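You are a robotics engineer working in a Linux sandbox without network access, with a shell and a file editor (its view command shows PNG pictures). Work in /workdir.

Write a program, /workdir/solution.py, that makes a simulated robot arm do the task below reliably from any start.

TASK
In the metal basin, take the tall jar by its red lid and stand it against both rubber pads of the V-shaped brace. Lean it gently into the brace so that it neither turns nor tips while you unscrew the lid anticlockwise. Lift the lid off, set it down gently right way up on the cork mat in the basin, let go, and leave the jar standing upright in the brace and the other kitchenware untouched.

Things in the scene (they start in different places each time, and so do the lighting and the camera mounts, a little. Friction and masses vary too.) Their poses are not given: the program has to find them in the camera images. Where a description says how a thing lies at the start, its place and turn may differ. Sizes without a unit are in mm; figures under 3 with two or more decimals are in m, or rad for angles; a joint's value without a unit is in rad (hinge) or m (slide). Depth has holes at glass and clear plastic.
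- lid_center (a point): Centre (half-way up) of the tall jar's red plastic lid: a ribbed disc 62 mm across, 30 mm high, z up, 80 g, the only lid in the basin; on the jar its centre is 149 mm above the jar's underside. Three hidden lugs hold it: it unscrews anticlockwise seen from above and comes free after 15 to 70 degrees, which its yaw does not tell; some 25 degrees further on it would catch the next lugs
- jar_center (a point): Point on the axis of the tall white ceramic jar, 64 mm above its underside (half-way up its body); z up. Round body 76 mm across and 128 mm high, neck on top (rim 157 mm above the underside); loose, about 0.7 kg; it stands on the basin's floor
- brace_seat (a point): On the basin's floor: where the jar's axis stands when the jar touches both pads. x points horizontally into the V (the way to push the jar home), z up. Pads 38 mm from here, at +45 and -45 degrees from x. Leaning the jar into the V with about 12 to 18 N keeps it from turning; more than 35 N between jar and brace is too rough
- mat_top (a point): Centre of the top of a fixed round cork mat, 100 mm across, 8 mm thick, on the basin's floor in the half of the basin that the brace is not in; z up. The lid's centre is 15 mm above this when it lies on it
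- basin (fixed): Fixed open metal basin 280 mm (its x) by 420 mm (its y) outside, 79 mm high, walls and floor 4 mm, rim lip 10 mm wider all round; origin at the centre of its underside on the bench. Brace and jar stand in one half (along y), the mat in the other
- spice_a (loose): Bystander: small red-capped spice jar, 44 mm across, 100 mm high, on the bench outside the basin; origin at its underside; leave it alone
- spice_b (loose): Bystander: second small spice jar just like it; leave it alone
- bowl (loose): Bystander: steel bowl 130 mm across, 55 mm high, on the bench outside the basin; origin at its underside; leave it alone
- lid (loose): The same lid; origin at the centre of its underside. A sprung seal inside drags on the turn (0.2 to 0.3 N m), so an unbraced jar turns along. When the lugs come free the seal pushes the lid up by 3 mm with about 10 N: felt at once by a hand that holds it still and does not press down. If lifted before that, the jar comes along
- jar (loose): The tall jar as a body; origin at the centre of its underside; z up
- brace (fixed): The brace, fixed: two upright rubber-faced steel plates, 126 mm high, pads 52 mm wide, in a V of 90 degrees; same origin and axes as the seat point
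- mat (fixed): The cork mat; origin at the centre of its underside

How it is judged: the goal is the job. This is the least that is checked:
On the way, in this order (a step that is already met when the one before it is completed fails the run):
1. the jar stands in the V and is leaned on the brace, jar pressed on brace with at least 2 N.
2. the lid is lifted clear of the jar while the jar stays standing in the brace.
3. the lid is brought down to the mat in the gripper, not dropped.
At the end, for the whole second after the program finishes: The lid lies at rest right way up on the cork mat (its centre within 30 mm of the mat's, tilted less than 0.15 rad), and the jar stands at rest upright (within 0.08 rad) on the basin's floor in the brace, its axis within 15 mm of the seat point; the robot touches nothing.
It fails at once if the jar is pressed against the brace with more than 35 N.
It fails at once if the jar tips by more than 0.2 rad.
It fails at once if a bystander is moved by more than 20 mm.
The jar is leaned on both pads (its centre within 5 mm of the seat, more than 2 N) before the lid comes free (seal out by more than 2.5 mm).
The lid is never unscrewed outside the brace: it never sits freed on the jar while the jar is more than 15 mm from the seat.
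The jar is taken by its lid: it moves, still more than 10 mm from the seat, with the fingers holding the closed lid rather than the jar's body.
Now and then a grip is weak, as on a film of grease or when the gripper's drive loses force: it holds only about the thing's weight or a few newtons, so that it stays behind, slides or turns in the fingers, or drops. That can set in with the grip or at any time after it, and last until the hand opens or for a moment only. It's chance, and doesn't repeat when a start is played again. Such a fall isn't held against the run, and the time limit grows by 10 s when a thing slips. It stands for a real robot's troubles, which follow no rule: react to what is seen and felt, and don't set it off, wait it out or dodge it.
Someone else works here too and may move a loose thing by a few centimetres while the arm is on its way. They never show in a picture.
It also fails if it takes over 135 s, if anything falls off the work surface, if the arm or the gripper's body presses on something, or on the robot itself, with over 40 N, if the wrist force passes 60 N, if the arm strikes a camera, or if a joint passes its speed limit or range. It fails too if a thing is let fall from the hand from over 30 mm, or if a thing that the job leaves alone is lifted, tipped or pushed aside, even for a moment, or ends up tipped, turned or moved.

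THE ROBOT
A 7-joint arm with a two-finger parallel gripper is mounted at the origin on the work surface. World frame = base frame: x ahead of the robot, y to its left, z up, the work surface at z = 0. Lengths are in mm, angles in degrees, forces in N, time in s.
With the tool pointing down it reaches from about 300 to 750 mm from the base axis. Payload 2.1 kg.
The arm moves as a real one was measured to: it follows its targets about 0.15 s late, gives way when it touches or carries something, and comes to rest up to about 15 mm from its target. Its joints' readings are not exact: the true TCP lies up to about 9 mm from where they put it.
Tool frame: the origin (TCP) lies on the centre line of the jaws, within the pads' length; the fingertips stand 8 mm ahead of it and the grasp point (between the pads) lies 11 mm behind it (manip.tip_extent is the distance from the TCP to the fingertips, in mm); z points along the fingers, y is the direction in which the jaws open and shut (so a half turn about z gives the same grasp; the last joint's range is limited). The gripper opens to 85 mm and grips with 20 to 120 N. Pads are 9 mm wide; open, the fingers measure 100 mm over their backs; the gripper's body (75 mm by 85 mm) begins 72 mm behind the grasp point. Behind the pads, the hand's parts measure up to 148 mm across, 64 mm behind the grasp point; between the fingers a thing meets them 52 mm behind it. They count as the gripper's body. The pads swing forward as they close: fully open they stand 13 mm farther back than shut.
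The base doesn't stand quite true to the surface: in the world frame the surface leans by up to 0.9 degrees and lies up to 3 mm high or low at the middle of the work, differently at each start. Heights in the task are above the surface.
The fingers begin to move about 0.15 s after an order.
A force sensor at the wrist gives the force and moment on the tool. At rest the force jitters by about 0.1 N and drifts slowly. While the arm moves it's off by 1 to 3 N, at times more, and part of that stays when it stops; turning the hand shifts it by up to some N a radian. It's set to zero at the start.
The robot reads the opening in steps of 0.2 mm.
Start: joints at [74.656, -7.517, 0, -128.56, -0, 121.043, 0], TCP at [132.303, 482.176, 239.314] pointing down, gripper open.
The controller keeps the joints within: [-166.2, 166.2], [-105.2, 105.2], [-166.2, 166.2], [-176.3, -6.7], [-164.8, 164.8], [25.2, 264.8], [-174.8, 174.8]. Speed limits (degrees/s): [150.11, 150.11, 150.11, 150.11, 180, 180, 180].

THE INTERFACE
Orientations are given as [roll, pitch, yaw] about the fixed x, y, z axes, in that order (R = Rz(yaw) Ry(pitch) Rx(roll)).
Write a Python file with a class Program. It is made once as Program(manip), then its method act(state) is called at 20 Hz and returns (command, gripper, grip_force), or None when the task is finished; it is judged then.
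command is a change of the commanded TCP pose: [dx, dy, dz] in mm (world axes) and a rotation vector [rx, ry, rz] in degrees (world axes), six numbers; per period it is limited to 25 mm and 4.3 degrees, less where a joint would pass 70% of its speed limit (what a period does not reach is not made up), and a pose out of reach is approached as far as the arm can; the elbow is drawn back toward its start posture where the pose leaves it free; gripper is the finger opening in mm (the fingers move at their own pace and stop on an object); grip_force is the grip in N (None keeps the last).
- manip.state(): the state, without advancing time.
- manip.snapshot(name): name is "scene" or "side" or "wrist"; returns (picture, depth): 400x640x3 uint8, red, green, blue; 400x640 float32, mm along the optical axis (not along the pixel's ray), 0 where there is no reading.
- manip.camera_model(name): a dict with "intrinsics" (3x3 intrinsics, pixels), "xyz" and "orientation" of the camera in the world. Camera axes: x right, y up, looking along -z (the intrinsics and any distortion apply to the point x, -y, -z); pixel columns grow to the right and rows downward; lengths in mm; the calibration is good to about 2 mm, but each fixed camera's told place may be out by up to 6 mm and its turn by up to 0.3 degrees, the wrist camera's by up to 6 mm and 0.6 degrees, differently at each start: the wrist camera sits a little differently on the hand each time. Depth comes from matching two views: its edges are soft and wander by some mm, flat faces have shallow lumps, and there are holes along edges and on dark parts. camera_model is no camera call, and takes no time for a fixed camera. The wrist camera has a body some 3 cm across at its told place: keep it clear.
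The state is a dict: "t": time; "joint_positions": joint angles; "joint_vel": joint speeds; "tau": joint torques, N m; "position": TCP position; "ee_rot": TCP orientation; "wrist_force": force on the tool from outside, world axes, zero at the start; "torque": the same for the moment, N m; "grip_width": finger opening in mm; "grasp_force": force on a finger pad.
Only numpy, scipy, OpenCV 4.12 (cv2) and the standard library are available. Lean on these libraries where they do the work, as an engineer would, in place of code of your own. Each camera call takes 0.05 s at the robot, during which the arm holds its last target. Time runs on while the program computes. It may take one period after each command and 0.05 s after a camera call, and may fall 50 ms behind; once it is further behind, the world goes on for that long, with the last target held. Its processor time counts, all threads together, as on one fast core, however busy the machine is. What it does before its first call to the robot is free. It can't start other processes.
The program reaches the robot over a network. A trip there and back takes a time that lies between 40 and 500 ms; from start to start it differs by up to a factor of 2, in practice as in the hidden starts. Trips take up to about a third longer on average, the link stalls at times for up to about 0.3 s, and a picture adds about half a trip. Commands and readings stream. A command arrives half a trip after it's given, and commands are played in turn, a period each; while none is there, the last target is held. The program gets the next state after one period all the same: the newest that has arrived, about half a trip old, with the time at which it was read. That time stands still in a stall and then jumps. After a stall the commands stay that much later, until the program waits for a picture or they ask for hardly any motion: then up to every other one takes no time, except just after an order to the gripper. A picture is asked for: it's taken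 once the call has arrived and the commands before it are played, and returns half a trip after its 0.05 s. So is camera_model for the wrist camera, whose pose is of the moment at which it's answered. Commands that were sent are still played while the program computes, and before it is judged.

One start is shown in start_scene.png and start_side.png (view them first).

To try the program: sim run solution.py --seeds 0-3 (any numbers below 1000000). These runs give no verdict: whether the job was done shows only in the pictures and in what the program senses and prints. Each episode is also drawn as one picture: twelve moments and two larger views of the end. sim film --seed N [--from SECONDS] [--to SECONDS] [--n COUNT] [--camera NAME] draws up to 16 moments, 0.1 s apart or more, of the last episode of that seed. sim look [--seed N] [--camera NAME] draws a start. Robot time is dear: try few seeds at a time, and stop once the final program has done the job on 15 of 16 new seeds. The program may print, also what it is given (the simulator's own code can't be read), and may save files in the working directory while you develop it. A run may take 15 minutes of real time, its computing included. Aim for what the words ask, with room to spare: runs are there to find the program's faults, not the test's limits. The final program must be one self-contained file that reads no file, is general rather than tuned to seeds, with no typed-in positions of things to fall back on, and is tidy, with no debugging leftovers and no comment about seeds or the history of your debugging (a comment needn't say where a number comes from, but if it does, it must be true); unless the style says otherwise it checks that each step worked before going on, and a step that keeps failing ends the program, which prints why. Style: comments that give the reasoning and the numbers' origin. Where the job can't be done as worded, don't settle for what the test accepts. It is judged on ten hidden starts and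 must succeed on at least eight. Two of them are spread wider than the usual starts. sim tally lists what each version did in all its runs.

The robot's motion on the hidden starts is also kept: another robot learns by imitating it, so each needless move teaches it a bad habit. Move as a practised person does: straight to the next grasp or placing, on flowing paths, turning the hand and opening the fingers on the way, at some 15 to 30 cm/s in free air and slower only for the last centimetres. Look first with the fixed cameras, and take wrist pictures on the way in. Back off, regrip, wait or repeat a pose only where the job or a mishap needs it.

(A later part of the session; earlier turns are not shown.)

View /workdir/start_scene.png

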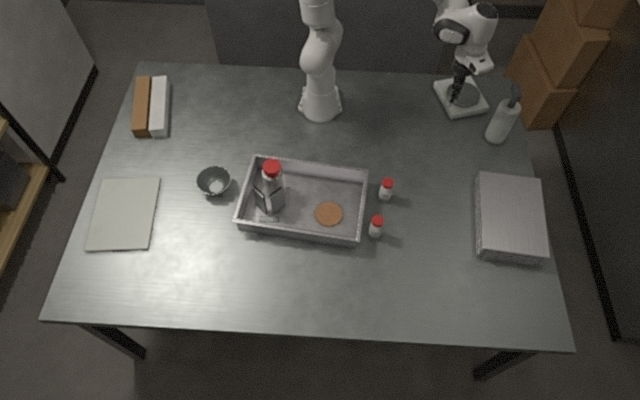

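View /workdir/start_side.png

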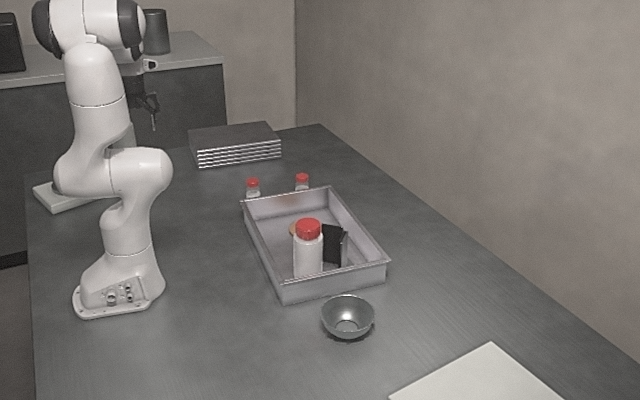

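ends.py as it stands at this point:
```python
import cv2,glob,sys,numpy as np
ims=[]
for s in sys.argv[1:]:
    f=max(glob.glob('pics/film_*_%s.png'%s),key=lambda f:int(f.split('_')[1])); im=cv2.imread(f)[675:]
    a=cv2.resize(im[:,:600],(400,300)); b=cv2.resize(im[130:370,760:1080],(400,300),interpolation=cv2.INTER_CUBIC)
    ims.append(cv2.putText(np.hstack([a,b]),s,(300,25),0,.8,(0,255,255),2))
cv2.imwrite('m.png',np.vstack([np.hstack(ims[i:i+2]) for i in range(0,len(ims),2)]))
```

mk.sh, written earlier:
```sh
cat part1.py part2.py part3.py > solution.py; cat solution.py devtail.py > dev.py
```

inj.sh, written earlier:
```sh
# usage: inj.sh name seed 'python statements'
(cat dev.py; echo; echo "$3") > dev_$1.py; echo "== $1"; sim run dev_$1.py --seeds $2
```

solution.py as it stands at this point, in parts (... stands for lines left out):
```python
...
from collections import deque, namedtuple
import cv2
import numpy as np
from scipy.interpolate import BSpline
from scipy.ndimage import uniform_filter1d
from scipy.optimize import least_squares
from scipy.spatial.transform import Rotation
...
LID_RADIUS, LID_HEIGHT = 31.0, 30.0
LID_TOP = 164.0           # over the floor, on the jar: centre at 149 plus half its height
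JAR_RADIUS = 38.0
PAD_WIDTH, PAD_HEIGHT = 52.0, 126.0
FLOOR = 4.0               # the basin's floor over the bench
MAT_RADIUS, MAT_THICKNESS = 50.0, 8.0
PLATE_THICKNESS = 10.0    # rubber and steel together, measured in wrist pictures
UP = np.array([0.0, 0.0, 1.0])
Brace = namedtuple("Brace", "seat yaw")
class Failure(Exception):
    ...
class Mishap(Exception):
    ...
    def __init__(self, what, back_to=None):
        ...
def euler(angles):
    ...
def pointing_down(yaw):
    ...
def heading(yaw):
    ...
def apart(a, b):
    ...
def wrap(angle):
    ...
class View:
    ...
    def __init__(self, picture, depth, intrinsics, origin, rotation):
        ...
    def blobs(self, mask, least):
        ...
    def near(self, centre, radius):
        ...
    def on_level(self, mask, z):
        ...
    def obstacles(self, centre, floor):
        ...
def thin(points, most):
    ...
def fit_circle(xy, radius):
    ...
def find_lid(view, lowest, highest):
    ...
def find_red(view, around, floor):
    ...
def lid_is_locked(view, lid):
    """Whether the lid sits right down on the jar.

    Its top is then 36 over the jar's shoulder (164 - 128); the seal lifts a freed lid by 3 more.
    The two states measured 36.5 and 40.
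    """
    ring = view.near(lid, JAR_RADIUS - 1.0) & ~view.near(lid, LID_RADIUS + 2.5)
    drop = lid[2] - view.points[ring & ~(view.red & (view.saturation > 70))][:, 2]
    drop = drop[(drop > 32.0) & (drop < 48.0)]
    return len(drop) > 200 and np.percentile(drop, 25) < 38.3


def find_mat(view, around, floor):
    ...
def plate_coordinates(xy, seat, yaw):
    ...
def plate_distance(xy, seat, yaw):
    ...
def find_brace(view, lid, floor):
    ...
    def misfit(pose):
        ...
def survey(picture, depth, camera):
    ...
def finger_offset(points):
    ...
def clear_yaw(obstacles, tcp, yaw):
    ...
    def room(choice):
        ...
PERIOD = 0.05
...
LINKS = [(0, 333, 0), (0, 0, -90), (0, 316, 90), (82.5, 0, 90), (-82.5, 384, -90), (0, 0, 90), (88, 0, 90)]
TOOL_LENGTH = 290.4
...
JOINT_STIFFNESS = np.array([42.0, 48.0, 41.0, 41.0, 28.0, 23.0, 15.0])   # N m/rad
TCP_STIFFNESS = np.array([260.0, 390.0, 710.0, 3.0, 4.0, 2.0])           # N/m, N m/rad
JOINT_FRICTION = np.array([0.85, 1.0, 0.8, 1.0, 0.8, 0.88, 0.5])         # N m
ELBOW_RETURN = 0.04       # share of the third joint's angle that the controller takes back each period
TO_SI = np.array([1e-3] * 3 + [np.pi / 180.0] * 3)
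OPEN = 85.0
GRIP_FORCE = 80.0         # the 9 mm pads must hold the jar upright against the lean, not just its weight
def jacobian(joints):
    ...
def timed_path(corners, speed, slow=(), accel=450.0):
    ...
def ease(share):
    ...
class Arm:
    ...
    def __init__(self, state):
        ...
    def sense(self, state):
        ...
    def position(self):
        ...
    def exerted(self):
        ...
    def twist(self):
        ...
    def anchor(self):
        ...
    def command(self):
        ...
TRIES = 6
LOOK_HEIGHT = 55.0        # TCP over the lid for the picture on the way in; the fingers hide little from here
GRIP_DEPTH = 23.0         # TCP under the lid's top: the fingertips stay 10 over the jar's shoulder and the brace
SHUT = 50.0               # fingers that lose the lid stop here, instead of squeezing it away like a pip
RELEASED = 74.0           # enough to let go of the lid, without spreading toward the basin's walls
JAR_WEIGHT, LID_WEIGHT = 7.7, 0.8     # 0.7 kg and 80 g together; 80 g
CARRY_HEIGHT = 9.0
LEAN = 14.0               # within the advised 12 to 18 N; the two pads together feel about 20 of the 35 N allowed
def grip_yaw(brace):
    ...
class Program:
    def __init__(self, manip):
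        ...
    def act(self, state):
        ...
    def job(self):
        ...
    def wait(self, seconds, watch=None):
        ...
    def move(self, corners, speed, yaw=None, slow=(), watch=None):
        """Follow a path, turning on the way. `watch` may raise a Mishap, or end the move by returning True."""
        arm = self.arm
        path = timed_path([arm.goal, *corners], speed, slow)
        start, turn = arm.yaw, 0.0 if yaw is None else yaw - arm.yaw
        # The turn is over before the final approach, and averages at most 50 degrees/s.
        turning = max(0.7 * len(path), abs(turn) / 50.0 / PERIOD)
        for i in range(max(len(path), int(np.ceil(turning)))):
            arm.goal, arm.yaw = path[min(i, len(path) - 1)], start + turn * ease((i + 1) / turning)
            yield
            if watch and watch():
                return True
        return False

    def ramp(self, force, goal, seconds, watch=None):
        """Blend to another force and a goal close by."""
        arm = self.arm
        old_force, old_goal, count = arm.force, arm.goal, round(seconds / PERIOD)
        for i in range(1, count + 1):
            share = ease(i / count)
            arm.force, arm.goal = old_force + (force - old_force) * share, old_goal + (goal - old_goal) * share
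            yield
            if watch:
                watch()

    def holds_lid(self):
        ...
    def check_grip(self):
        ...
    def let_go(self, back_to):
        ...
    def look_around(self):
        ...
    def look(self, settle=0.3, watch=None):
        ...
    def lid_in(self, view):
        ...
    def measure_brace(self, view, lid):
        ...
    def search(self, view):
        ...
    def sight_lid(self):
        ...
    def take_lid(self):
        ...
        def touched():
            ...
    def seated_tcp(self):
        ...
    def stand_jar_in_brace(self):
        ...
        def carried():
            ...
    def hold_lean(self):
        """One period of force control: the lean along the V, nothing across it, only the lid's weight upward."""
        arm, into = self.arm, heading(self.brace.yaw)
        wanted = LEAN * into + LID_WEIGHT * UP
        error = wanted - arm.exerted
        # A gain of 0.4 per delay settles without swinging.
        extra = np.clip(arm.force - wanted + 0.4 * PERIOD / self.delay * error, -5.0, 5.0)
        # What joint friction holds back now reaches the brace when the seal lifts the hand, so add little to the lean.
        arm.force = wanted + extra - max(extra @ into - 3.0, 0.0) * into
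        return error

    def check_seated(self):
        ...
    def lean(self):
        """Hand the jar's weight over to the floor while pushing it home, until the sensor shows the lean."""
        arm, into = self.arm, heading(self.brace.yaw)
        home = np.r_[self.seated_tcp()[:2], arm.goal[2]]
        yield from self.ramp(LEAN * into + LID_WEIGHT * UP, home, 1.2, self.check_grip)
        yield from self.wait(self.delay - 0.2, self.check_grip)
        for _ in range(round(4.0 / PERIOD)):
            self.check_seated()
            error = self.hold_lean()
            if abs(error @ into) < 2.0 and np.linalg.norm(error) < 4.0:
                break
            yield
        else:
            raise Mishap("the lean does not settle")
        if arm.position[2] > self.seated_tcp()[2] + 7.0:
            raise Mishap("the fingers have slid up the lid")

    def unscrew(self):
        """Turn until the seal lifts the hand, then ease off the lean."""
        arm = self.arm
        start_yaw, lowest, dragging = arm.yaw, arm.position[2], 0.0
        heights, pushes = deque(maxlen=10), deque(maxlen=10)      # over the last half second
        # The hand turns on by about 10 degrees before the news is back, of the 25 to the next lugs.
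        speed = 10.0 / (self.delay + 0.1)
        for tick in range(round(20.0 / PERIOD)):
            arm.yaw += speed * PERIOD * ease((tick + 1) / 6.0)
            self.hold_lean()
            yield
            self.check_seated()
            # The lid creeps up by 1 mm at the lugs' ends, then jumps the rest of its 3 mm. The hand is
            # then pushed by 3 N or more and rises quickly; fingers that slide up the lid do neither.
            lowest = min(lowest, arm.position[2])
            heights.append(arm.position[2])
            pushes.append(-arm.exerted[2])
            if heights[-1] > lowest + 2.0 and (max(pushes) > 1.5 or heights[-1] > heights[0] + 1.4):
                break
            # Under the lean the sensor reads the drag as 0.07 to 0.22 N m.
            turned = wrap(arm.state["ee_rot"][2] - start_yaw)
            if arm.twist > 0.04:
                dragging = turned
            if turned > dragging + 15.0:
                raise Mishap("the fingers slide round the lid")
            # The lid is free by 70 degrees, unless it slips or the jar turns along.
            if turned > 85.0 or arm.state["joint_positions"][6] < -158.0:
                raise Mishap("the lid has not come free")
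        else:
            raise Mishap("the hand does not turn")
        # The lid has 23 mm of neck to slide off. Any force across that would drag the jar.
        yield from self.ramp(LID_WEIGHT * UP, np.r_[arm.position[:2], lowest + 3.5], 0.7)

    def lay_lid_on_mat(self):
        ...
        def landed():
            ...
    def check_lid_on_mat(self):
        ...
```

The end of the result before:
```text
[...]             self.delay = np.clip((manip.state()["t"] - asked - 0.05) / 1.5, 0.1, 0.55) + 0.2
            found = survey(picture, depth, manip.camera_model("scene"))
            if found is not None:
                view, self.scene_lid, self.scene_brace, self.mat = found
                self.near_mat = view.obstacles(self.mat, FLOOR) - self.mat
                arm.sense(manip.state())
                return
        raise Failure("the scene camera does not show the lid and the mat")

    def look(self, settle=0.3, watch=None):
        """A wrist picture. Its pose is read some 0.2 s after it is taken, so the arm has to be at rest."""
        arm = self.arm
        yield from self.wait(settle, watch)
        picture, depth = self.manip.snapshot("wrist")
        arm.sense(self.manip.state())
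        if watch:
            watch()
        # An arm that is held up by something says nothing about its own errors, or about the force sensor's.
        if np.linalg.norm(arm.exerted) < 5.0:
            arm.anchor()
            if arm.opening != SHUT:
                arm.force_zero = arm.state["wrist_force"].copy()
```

```bash
cd /workdir && sed -i 's/The two states measured 36.5 and 40\./In wrist pictures of the gripped lid the two states measured 35 to 37 and 39 to 41./; s/np.percentile(drop, 25) < 38.3/np.percentile(drop, 25) < 38.0/' part1.py && sh mk.sh && awk 'length>120' solution.py; python3 -m pyflakes solution.py 2>&1 | head; sh inj.sh nobrace 206 "NOBRACE=True"
```

```text
== nobrace
seed 206: ran (29.04 s, 0.38 s of it while the program computed)
  peaks (forces smoothed over 0.04 s; joint_speed as a share of its limit): {'wrist_N': 18.33, 'joint_speed': 0.24}
  printed:
    lean min/med/peak 11.2 13.3 18.1 turn 64 tcp-seat [0.89 2.9 ] [0.53 0.66]
    t 23.8 lid-mat [-7.79 -4.67 30.27] delay 0.51 brace [ 490.76 -131.88    1.71] 13 mat [547.59  64.72   9.71] inhand [ 0.78  1.43 23.23]
    jar neck - seat: -1.4 1.4 r 21 True
    /workdir/data/r_1799216017692686778.pkl
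seed 206 drawn, picture: /workdir/pics/film_60_206.png
1 run
```

```bash
cd /workdir && md5sum solution.py && sim run solution.py --seeds 400-403 && python3 ends.py 400 401 402 403
```

```text
2a64d534b9668efe41456dba36ab0c72  solution.py
seed 400: ran (22.52 s, 0.3 s of it while the program computed)
  peaks (forces smoothed over 0.04 s; joint_speed as a share of its limit): {'wrist_N': 16.65, 'joint_speed': 0.22}
seed 401: ran (24.35 s, 0.31 s of it while the program computed)
  peaks (forces smoothed over 0.04 s; joint_speed as a share of its limit): {'wrist_N': 19.4, 'joint_speed': 0.28}
seed 402: ran (23.55 s, 0.31 s of it while the program computed)
  peaks (forces smoothed over 0.04 s; joint_speed as a share of its limit): {'wrist_N': 18.56, 'joint_speed': 0.19}
seed 403: ran (23.78 s, 0.33 s of it while the program computed)
  peaks (forces smoothed over 0.04 s; joint_speed as a share of its limit): {'wrist_N': 21.87, 'joint_speed': 0.21}
seed 400 drawn, picture: /workdir/pics/film_64_400.png
seed 401 drawn, picture: /workdir/pics/film_64_401.png
seed 402 drawn, picture: /workdir/pics/film_64_402.png
seed 403 drawn, picture: /workdir/pics/film_64_403.png
4 run
```

View /workdir/m.png

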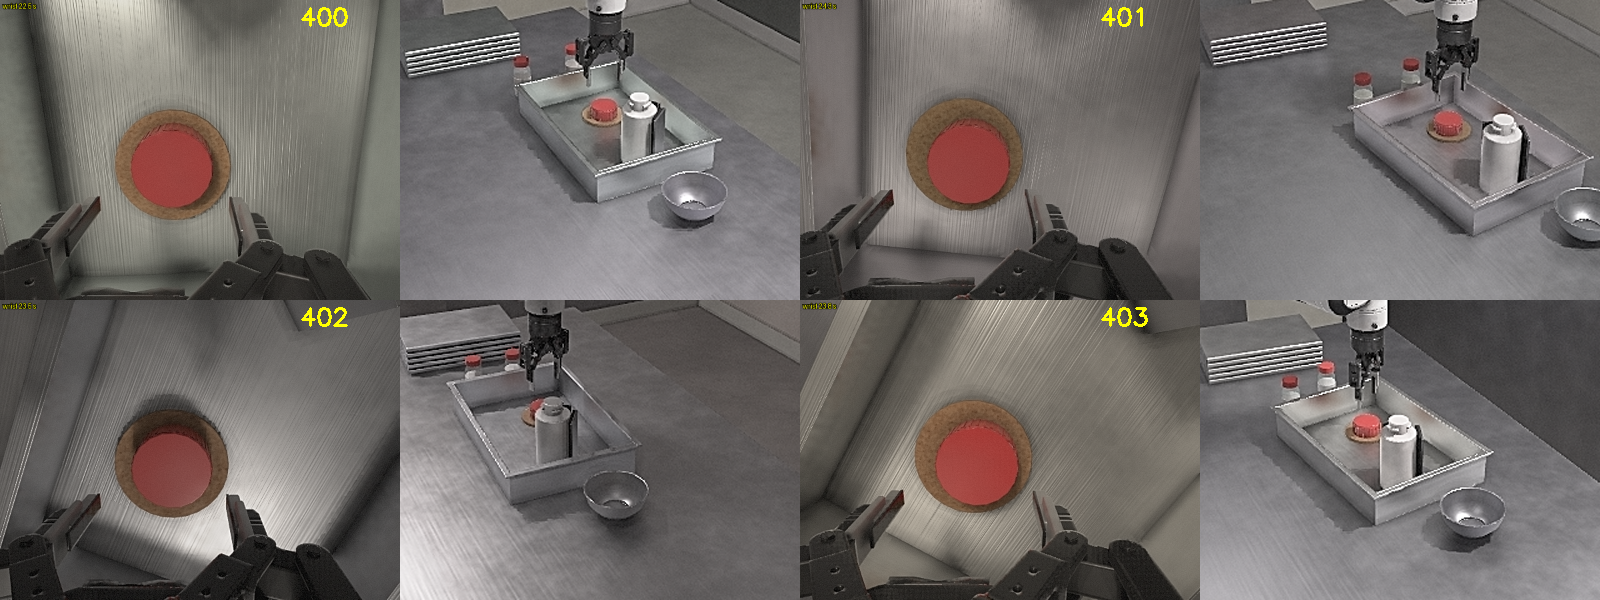

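```bash
cd /workdir && sim run solution.py --seeds 404-407 && python3 ends.py 404 405 406 407
```

```text
seed 404: ran (24.55 s, 0.31 s of it while the program computed)
  peaks (forces smoothed over 0.04 s; joint_speed as a share of its limit): {'wrist_N': 21.27, 'joint_speed': 0.29}
seed 405: ran (23.47 s, 0.31 s of it while the program computed)
  peaks (forces smoothed over 0.04 s; joint_speed as a share of its limit): {'wrist_N': 20.36, 'joint_speed': 0.24}
seed 406: ran (23.25 s, 0.28 s of it while the program computed)
  peaks (forces smoothed over 0.04 s; joint_speed as a share of its limit): {'wrist_N': 20.36, 'joint_speed': 0.26}
seed 407: ran (23.92 s, 0.3 s of it while the program computed)
  peaks (forces smoothed over 0.04 s; joint_speed as a share of its limit): {'wrist_N': 22.25, 'joint_speed': 0.23}
seed 404 drawn, picture: /workdir/pics/film_68_404.png
seed 405 drawn, picture: /workdir/pics/film_68_405.png
seed 406 drawn, picture: /workdir/pics/film_68_406.png
seed 407 drawn, picture: /workdir/pics/film_68_407.png
4 run
```

View /workdir/m.png

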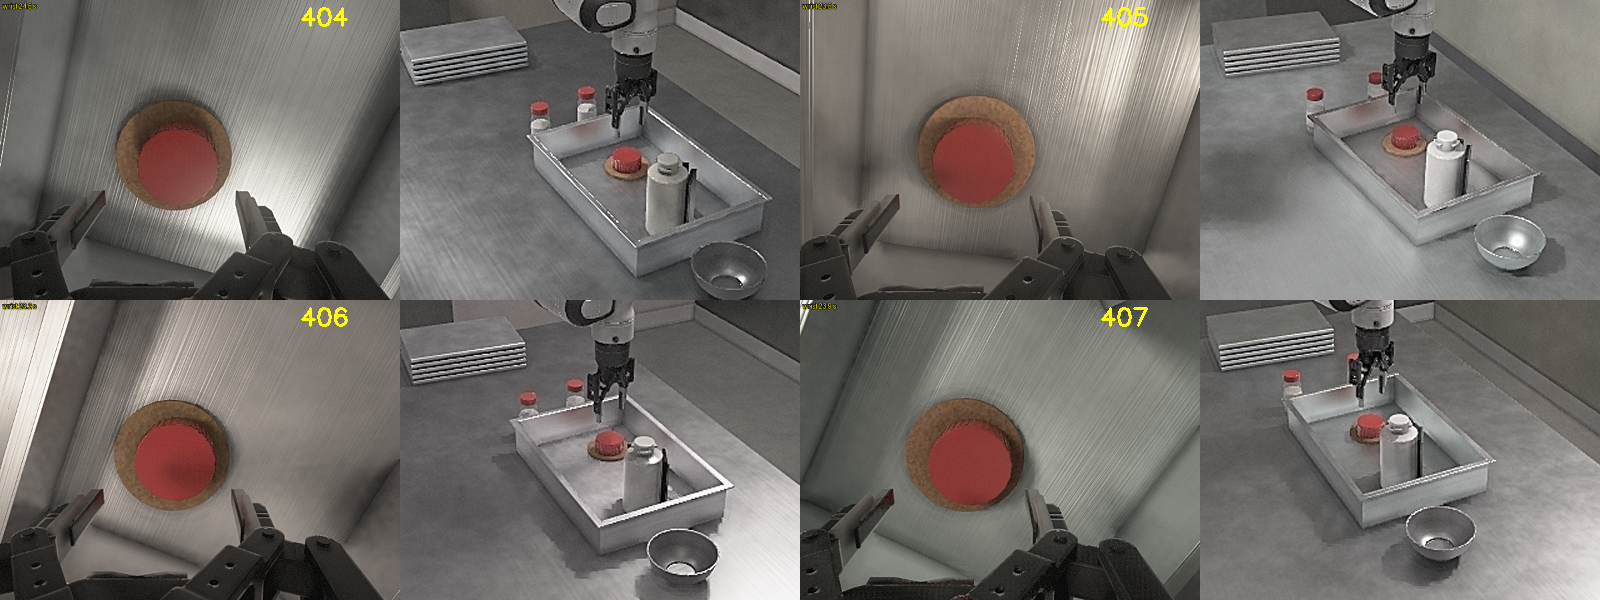

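```bash
cd /workdir && sh inj.sh plain 407 "JARCHECK=False"; cat pl.py
```

```text
== plain
seed 407: ran (23.98 s, 0.33 s of it while the program computed)
  peaks (forces smoothed over 0.04 s; joint_speed as a share of its limit): {'wrist_N': 22.04, 'joint_speed': 0.23}
  printed:
    lean min/med/peak 10.4 13.2 20.5 turn 57 tcp-seat [1.13 2.93] [1.32 0.84]
    t 22.4 lid-mat [-5.18 -4.75 28.79] delay 0.48 brace [525.9  -83.37   3.43] 14 mat [563.79 128.71  11.43] inhand [ 0.61  1.22 23.44]
    /workdir/data/r_1799216163674618817.pkl
seed 407 drawn, picture: /workdir/pics/film_69_407.png
1 run
from u import *
import sys
def load(a):
    fs=sorted(glob.glob('data/r_*')); return pickle.load(open(fs[int(a)] if len(a)<5 else glob.glob('data/r_*%s*'%a)[0],'rb'))
if __name__=='__main__':
    log,pics=load(sys.argv[1]); t0=float(sys.argv[2]) if len(sys.argv)>2 else 0; t1=float(sys.argv[3]) if len(sys.argv)>3 else 999
    log=[l for l in log if t0<=l['st']['t']<=t1]
    S=lambda k:np.array([l['st'][k] for l in log]); G=lambda k:np.array([l[k] for l in log]); t=S('t')
    w=None
    for l in log:
        if l['where']!=w: w=l['where']; print('%.2f'%l['st']['t'],w)
    R=Ro.from_euler('xyz',S('ee_rot'),degrees=True); tilt=np.degrees(np.cross([0,0,-1],R.apply([0,0,1])))[:,:2]
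    P=S('position'); c=np.median(P,0); cl=lambda a,k=0,w=40:np.clip(a,c[k]-w,c[k]+w)
    plot([('x,goal',t,cl(np.c_[P[:,0],G('goal')[:,0]],0,70)),('y',t,cl(np.c_[P[:,1],G('goal')[:,1]],1)),('z',t,cl(np.c_[P[:,2],G('goal')[:,2]],2,20)),('goal-pos',t,np.clip(G('goal')-P,-10,10)),('tilt',t,tilt),('yaw',t,np.c_[S('ee_rot')[:,2],G('yaw')]),
      ('F',t,S('wrist_force')),('Fcmd',t,-G('force')),('M',t,S('torque')),('width,gf',t,np.c_[S('grip_width'),S('grasp_force')])],sys.argv[4] if len(sys.argv)>4 else 'm.png',1600,150)
```

```bash
cd /workdir && python3 pl.py 674618817 6 18 m.png; cat > a9.py <<'E'
from pl import *
import solution as S
for f in sorted(glob.glob('data/r_*'))[-26:]:
    log,pics=pickle.load(open(f,'rb'))
    I=[i for i,l in enumerate(log) if l['where'].endswith('unscrew')]
    if not I: continue
    F=np.array([l['st']['wrist_force'] for l in log]); n=np.linalg.norm(F,axis=1); k=n.argmax()
    h=np.hypot(F[:,0],F[:,1]); 
    print(f[-13:-4],'peak %.1f'%n[k],'horiz %.1f'%h.max(),'Fz %.1f'%F[k,2],log[k]['where'].split('/',1)[-1],'ticks to end of turn',I[-1]-k,'med %.1f'%np.median(h[I]),'before %.1f'%h[k-15:k-8].mean(), 'cmd',np.round(np.hypot(*log[k-8]['force'][:2]),1), 'dur>18: %.2f'%(.05*(h>18).sum()))
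E
python3 a9.py
```

View /workdir/m.png

```text
6.00 job/job/take_lid/move
6.50 job/job/take_lid/wait
6.60 job/job/take_lid/look/wait
7.09 job/job/stand_jar_in_brace/ramp
8.45 job/job/stand_jar_in_brace/move
9.95 job/job/lean/ramp
11.14 job/job/lean/wait
11.45 job/job/unscrew
14.88 job/job/unscrew/ramp
15.60 job/job/lay_lid_on_mat/move
932446816 peak 19.9 horiz 19.5 Fz 3.7 unscrew ticks to end of turn 1 med 13.6 before 16.1 cmd 14.5 dur>18: 0.40
533652701 peak 22.9 horiz 21.8 Fz 7.5 unscrew ticks to end of turn 0 med 12.5 before 14.9 cmd 19.9 dur>18: 1.00
883165157 peak 18.9 horiz 17.7 Fz 6.7 job/unscrew ticks to end of turn 0 med 14.5 before 17.0 cmd 12.2 dur>18: 0.00
700648298 peak 17.6 horiz 16.6 Fz 6.3 job/unscrew ticks to end of turn 0 med 13.0 before 13.4 cmd 15.5 dur>18: 0.00
556852548 peak 18.7 horiz 17.0 Fz 7.9 job/unscrew ticks to end of turn 0 med 11.6 before 12.7 cmd 16.5 dur>18: 0.00
209102279 peak 17.6 horiz 15.9 Fz 7.5 job/unscrew ticks to end of turn 0 med 13.5 before 14.3 cmd 13.6 dur>18: 0.00
977067545 peak 17.6 horiz 16.3 Fz 6.7 job/unscrew ticks to end of turn 0 med 14.7 before 15.6 cmd 12.5 dur>18: 0.00
012355003 peak 18.7 horiz 18.5 Fz 4.1 job/unscrew/ramp ticks to end of turn -3 med 13.0 before 13.5 cmd 15.5 dur>18: 0.15
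095867764 peak 19.3 horiz 18.6 Fz 5.0 job/unscrew ticks to end of turn 18 med 16.0 before 15.0 cmd 12.8 dur>18: 0.40
204230548 peak 24.3 horiz 16.9 Fz 23.8 job/let_go/ramp ticks to end of turn 669 med 12.2 before 2.1 cmd 0.0 dur>18: 0.00
741564165 peak 18.9 horiz 17.3 Fz 7.5 job/unscrew ticks to end of turn 0 med 13.9 before 13.7 cmd 13.6 dur>18: 0.00
547515260 peak 18.4 horiz 17.3 Fz 6.2 job/unscrew/ramp ticks to end of turn -1 med 13.0 before 13.3 cmd 14.7 dur>18: 0.00
038195944 peak 17.3 horiz 15.7 Fz 7.2 job/unscrew ticks to end of turn 0 med 12.5 before 12.7 cmd 16.7 dur>18: 0.00
574105121 peak 20.3 horiz 17.7 Fz 10.0 job/unscrew ticks to end of turn 0 med 14.2 before 16.8 cmd 13.2 dur>18: 0.00
627026443 peak 18.2 horiz 16.9 Fz 6.7 job/unscrew/ramp ticks to end of turn -3 med 13.2 before 11.1 cmd 14.9 dur>18: 0.00
582296121 peak 19.3 horiz 18.1 Fz 6.7 job/unscrew/unscrew/ramp ticks to end of turn -1 med 12.9 before 14.7 cmd 16.1 dur>18: 0.05
114163903 peak 18.6 horiz 16.5 Fz 8.6 job/unscrew ticks to end of turn 1 med 12.3 before 11.6 cmd 16.6 dur>18: 0.00
043072867 peak 18.2 horiz 16.6 Fz 7.5 job/unscrew ticks to end of turn 0 med 11.4 before 10.8 cmd 14.9 dur>18: 0.00
671621730 peak 18.3 horiz 17.3 Fz 6.3 job/unscrew ticks to end of turn 1 med 13.1 before 13.2 cmd 15.8 dur>18: 0.00
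460030548 peak 19.3 horiz 18.0 Fz 6.8 job/unscrew ticks to end of turn 0 med 14.8 before 16.1 cmd 12.6 dur>18: 0.05
692686778 peak 19.0 horiz 18.3 Fz 9.6 job/unscrew ticks to end of turn 0 med 13.3 before 13.3 cmd 11.9 dur>18: 0.35
674618817 peak 21.9 horiz 20.7 Fz 7.4 job/unscrew/ramp ticks to end of turn -3 med 13.2 before 13.6 cmd 14.6 dur>18: 0.60
```

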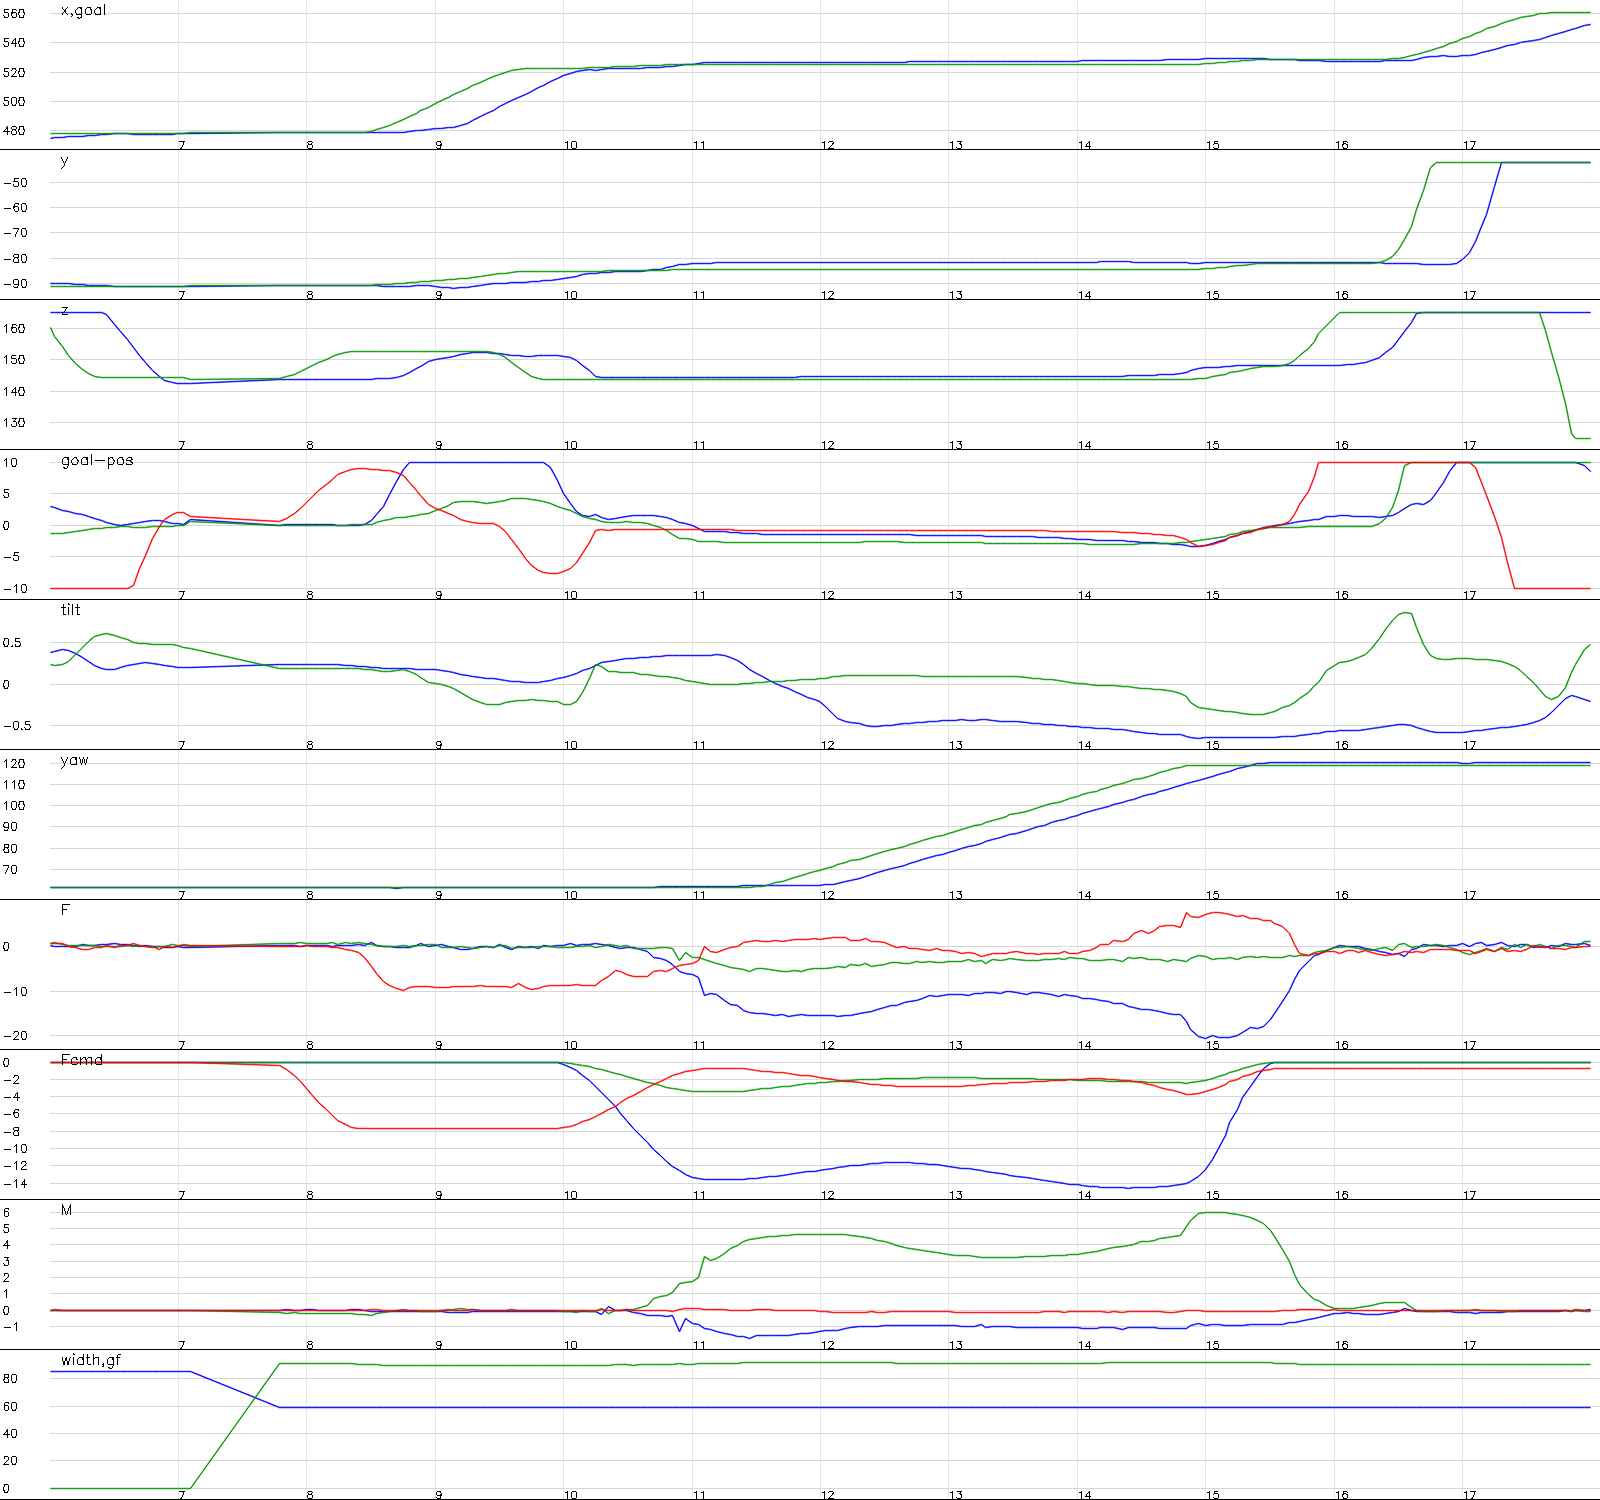

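```bash
cd /workdir && sed -n 1,60p u.py; cat > a10.py <<'E'
from pl import *
import solution as S
rows=[]
T=np.arange(-2.5,1.0,.05); out={k:[] for k in ('lean','Fz','z','cmd','tw')}
for f in sorted(glob.glob('data/r_*'))[-26:]:
    log,pics=pickle.load(open(f,'rb'))
    I=[i for i,l in enumerate(log) if l['where'].endswith('unscrew')]
    if not I or 'ramp' not in log[I[-1]+1]['where'] or 'let_go' in log[I[-1]+1]['where']: continue
    t=np.array([l['st']['t'] for l in log]); t=t-t[I[-1]+1]
    F=np.array([l['st']['wrist_force'] for l in log]); h=np.hypot(F[:,0],F[:,1]); z=np.array([l['st']['position'][2] for l in log])
    c=np.array([np.hypot(*l['force'][:2]) for l in log])
    j=len(I)-1
    while j>0 and I[j-1]==I[j]-1: j-=1
    z=z-z[I[j]:I[-1]].min()
    g=lambda a:np.interp(T,t,a)
    out['lean'].append(g(h)); out['Fz'].append(g(F[:,2])); out['z'].append(np.clip(g(z),-1,4)); out['cmd'].append(g(c))
    at=lambda a,s:np.interp(s,t,a)
    print(f[-13:-4],'n',len(I)-j,'lean',*['%5.1f'%at(h,s) for s in(-1.5,-1,-.75,-.5,-.25,0,.2)],'| Fz',*['%5.1f'%at(F[:,2],s) for s in(-1.5,-1,-.75,-.5,-.25,0,.2)],'| z',*['%4.1f'%at(z,s) for s in(-1.5,-1,-.75,-.5,-.25,0,.2)], 'min %.1f'%h[I[j]:I[-1]].min())
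plot([(k,T,np.array(out[k]).T[:,:]) for k in ('lean','Fz','z','cmd')],'m.png',1400,250)
E
python3 a10.py
```

```text
import numpy as np, cv2, pickle, glob
from scipy.spatial.transform import Rotation as Ro
def cloud(depth,cam):
    K=cam['intrinsics']; R=Ro.from_euler('xyz',cam['orientation'],degrees=True).as_matrix()
    v,u=np.mgrid[:400,:640]
    P=np.stack([(u-K[0,2])/K[0,0]*depth,-(v-K[1,2])/K[1,1]*depth,-depth],-1)
    return P@R.T+cam['xyz']
def hmap(P,d,lo=-10,hi=180):
    z=np.clip((P[...,2]-lo)/(hi-lo),0,1); im=cv2.applyColorMap((z*255).astype(np.uint8),cv2.COLORMAP_TURBO); im[d==0]=0; return im
def top(P,d,rgb,x0,x1,y0,y1,s=2,zlo=-20,zhi=200,col=False):
    m=(d>0)&(P[...,2]>zlo)&(P[...,2]<zhi); p=P[m]; c=rgb[m][:,::-1] if col else hmap(P,d)[m]
    o=np.argsort(p[:,2]); im=np.zeros((int((x1-x0)*s),int((y1-y0)*s),3),np.uint8)
    for q,k in zip(p[o],c[o]):
        cv2.circle(im,(int((q[1]-y0)*s),int((q[0]-x0)*s)),1,[int(a) for a in k],-1)
    return im
DH=[(0,333,0),(0,0,-90),(0,316,90),(82.5,0,90),(-82.5,384,-90),(0,0,90),(88,0,90)]
def fk(qd,L=0,yaw=0):
    T=np.eye(4); ax=[];og=[]
    for (a,d,al),q in zip(DH,np.radians(qd)):
        ca,sa=np.cos(np.radians(al)),np.sin(np.radians(al)); c,s=np.cos(q),np.sin(q)
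        T=T@np.array([[c,-s,0,a],[s*ca,c*ca,-sa,-sa*d],[s*sa,c*sa,ca,ca*d],[0,0,0,1]])
        ax.append(T[:3,2]);og.append(T[:3,3])
    p=T[:3,3]+T[:3,2]*L; ax=np.array(ax);og=np.array(og)
    J=np.vstack([np.cross(ax,p-og).T,ax.T])
    return p,T[:3,:3],J
def plot(series,fn,w=1500,h=170):
    ims=[]
    cols=[(255,0,0),(0,150,0),(0,0,255),(0,160,200),(200,0,200),(150,150,0),(0,0,0)]
    for name,t,Y in series:
        Y=np.array(Y,float); Y=Y[:,None] if Y.ndim==1 else Y; t=np.array(t)
        im=np.full((h,w,3),255,np.uint8); lo,hi=np.nanmin(Y),np.nanmax(Y); hi+=1e-6
        X=lambda t_:(50+(t_-t[0])/(t[-1]-t[0])*(w-60))
        Z=lambda y:(h-12-(y-lo)/(hi-lo)*(h-24))
        for s in range(int(t[0])+1,int(t[-1])+1):
            cv2.line(im,(int(X(s)),0),(int(X(s)),h),(230,230,230)); cv2.putText(im,str(s),(int(X(s)),h-2),0,.35,(0,0,0))
        st=10**np.floor(np.log10((hi-lo)/2.5)); st*= 5 if (hi-lo)/st>15 else 2 if (hi-lo)/st>8 else 1
        for y in np.arange(np.ceil(lo/st)*st,hi,st):
            cv2.line(im,(50,int(Z(y))),(w,int(Z(y))),(215,215,215)); cv2.putText(im,'%.4g'%round(y,6),(2,int(Z(y))+4),0,.38,(0,0,0))
        for k in range(Y.shape[1]):
            cv2.polylines(im,[np.stack([X(t),Z(Y[:,k])],1).astype(np.int32)],False,cols[k%7],1,cv2.LINE_AA)
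        cv2.putText(im,name,(60,14),0,.5,(0,0,0)); im[-1]=0; ims.append(im)
    cv2.imwrite(fn,np.vstack(ims))
932446816 n 71 lean  13.7  15.0  15.7  17.3  18.5  18.7  17.4 | Fz  -0.2   0.6   1.7   2.7   2.7   5.9   0.7 | z  0.1  0.1  0.2  0.3  0.7  2.2  3.9 min 12.3
533652701 n 89 lean  13.2  12.8  14.1  16.9  19.3  21.6  20.9 | Fz  -0.7  -0.1   0.6   4.1   5.9   7.4   7.3 | z  0.0  0.1  0.2  0.4  0.7  2.1  2.8 min 9.0
883165157 n 50 lean  13.8  16.0  17.4  17.0  17.4  17.1  16.1 | Fz   0.6   1.6   3.2   2.5   3.9   6.0   3.8 | z  0.1  0.2  0.2  0.4  0.7  2.9  3.6 min 12.3
700648298 n 61 lean  12.5  13.0  12.8  14.0  14.4  16.6  14.8 | Fz  -0.3  -0.5   0.1   0.8   1.1   5.2   2.8 | z  0.1  0.2  0.3  0.5  0.8  2.9  3.6 min 12.4
556852548 n 72 lean  11.4  11.6  11.6  14.1  15.9  16.5  15.8 | Fz  -1.4  -1.2  -1.0   1.5   3.1   6.1   4.4 | z  0.0  0.1  0.1  0.3  0.6  2.1  3.4 min 10.2
209102279 n 100 lean  15.1  14.7  14.7  14.2  14.2  15.5  13.8 | Fz   1.2   1.8   1.9   1.9   2.4   5.6   3.8 | z  0.1  0.1  0.2  0.4  0.8  3.2  3.7 min 10.2
977067545 n 58 lean  14.6  15.7  15.4  15.2  14.8  15.9  13.1 | Fz   1.6   2.0   2.1   1.8   2.3   5.2   1.1 | z  0.0  0.1  0.2  0.3  0.8  3.3  3.8 min 12.3
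012355003 n 49 lean  12.2  12.3  12.2  13.7  13.9  16.8  17.5 | Fz  -1.7  -1.7   0.1   2.4   2.2   5.2   3.3 | z  0.0  0.1  0.2  0.4  0.9  2.6  3.9 min 12.0
095867764 n 46 lean  14.9  18.2  18.1  17.5  15.7  17.1  13.5 | Fz   0.1   5.0   4.4   3.5   2.6   5.7  -0.6 | z  0.1  0.0  0.1  0.2  0.5  2.3  3.9 min 14.1
204230548 n 56 lean  10.9  11.5  11.6  11.6  14.0  16.9  13.7 | Fz  -2.6  -1.9  -1.6  -1.2   1.3   6.9   2.6 | z  0.2  0.3  0.4  0.7  1.1  2.3  3.9 min 10.7
741564165 n 74 lean  14.6  13.6  13.7  13.9  15.1  16.5  16.8 | Fz  -0.9  -0.9  -0.4   0.4   1.3   6.7   6.0 | z  0.1  0.2  0.3  0.6  1.1  3.0  4.2 min 13.3
547515260 n 56 lean  11.6  12.7  13.2  13.7  15.2  17.3  14.8 | Fz  -1.8  -0.9  -1.1  -0.0   1.8   6.2   2.9 | z  0.1  0.2  0.2  0.4  0.6  2.0  3.6 min 11.5
038195944 n 72 lean  12.3  12.3  12.3  13.0  14.0  15.4  12.6 | Fz  -0.3  -0.5  -1.1  -0.8   0.8   5.1   1.3 | z  0.0  0.1  0.2  0.4  1.0  2.6  4.0 min 11.5
574105121 n 45 lean  13.1  14.9  16.3  17.0  16.9  16.9  15.6 | Fz  -0.3   0.7   2.1   3.3   2.8   5.2   1.9 | z  0.0  0.1  0.2  0.3  0.6  2.9  3.7 min 13.0
627026443 n 90 lean  13.8  11.3  10.6  10.7  14.6  16.2  16.5 | Fz  -0.1  -2.1  -2.9  -2.2   1.2   4.5   5.4 | z  1.2  1.3  1.4  1.6  1.8  3.1  5.3 min 9.7
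582296121 n 76 lean  13.3  14.2  14.3  15.3  15.0  18.1  14.0 | Fz  -0.4  -0.3   0.2   1.0   0.7   6.7   2.1 | z  0.1  0.2  0.2  0.4  0.8  2.2  4.0 min 11.6
114163903 n 29 lean  11.9  11.7  11.5  12.0  14.9  16.5  13.8 | Fz  -0.3  -0.5  -0.9   0.8   3.3   6.2   4.0 | z -0.0  0.0  0.1  0.4  0.9  2.8  3.5 min 11.4
043072867 n 29 lean  14.1  13.7  11.0  10.8  12.1  16.5  14.3 | Fz   1.1   0.6  -1.2  -1.1   0.0   6.1   2.3 | z  0.0  0.0  0.1  0.2  0.6  2.2  3.5 min 10.1
671621730 n 55 lean  12.6  12.8  13.2  13.7  15.5  17.3  14.3 | Fz  -1.6  -1.3  -1.4  -0.3   1.1   4.7   1.4 | z  0.0  0.0  0.1  0.2  0.6  3.0  3.6 min 11.6
460030548 n 63 lean  14.4  14.7  15.9  15.8  16.0  17.1  15.8 | Fz   0.1   0.9   1.8   1.6   1.9   5.7   5.0 | z  0.1  0.2  0.2  0.4  0.8  2.7  3.5 min 13.8
692686778 n 80 lean  12.1  13.1  13.3  13.6  13.1  17.1  16.7 | Fz  -2.2  -1.8  -1.7  -1.9  -0.6   6.8   6.7 | z  0.1  0.2  0.2  0.4  0.7  2.3  3.6 min 11.2
674618817 n 69 lean  10.8  11.2  12.2  13.5  14.8  18.8  20.4 | Fz  -1.5  -1.2  -0.4   1.6   4.4   6.9   7.8 | z  0.1  0.2  0.2  0.4  0.7  2.1  3.2 min 10.4
```

```bash
cd /workdir && python3 - <<'E'
s=open('part3.py').read()
a='''        arm = self.arm
        start_yaw, lowest, dragging = arm.yaw, arm.position[2], 0.0
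        heights, pushes = deque(maxlen=10), deque(maxlen=10)      # over the last half second
'''
b='''        arm, into = self.arm, heading(self.brace.yaw)
        start_yaw, lowest, dragging = arm.yaw, arm.position[2], 0.0
        heights, pushes = deque([lowest], maxlen=10), deque(maxlen=10)      # over the last half second
'''
assert a in s; s=s.replace(a,b)
a='''                break
            # Under the lean the sensor reads the drag'''
b='''                break
            # That rise reverses the joints' friction, which adds up to 6 N to the lean before the
            # force control can answer. The creep comes a second earlier: ease off with it, by 5 N per mm.
            arm.force = arm.force - 5.0 * (heights[-1] - heights[-2]) * into
            # Under the lean the sensor reads the drag'''
assert a in s; s=s.replace(a,b)
open('part3.py','w').write(s)
E
sh mk.sh; awk 'length>120' solution.py; sh inj.sh plain 407 "JARCHECK=False"; sh inj.sh plain 403 "JARCHECK=False"; python3 a10.py | tail -3; python3 pl.py -2 9 18 m.png >/dev/null
```

View /workdir/m.png

```text
== plain
seed 407: ran (23.98 s, 0.33 s of it while the program computed)
  peaks (forces smoothed over 0.04 s; joint_speed as a share of its limit): {'wrist_N': 19.9, 'joint_speed': 0.23}
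  printed:
    lean min/med/peak 10.2 12.9 18.3 turn 57 tcp-seat [1.13 2.83] [1.32 0.81]
    t 22.4 lid-mat [-5.27 -4.72 28.79] delay 0.48 brace [525.9  -83.37   3.43] 14 mat [563.83 128.77  11.43] inhand [ 0.61  1.22 23.44]
    /workdir/data/r_1799216291918140043.pkl
seed 407 drawn, picture: /workdir/pics/film_70_407.png
1 run
== plain
seed 403: ran (26.53 s, 0.44 s of it while the program computed)
  peaks (forces smoothed over 0.04 s; joint_speed as a share of its limit): {'wrist_N': 17.57, 'joint_speed': 0.2}
  printed:
    At 7.2 s: the grip has gone slack
    lean min/med/peak 12.6 15.6 20.5 turn 62 tcp-seat [6.27 4.23] [3.98 5.16]
    t 25.0 lid-mat [ 1.2  -9.86 28.31] delay 0.45 brace [565.73 -40.9    4.05] 23 mat [599.91 180.16  12.05] inhand [ 0.03 -0.34 23.63]
    /workdir/data/r_1799216332312565425.pkl
seed 403 drawn, picture: /workdir/pics/film_71_403.png
1 run
674618817 n 69 lean  10.8  11.2  12.2  13.5  14.8  18.8  20.4 | Fz  -1.5  -1.2  -0.4   1.6   4.4   6.9   7.8 | z  0.1  0.2  0.2  0.4  0.7  2.1  3.2 min 10.4
918140043 n 69 lean  10.6  11.1  11.8  12.9  14.0  17.7  17.6 | Fz  -1.6  -1.2  -0.3   1.3   4.4   7.1   7.8 | z  0.1  0.1  0.2  0.4  0.6  2.1  3.2 min 10.2
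312565425 n 71 lean  15.9  15.2  15.5  15.3  15.3  15.3  11.6 | Fz   1.4   1.8   1.3   2.2   2.3   4.5   0.3 | z  0.1  0.2  0.3  0.5  1.1  3.6  3.9 min 12.7
```

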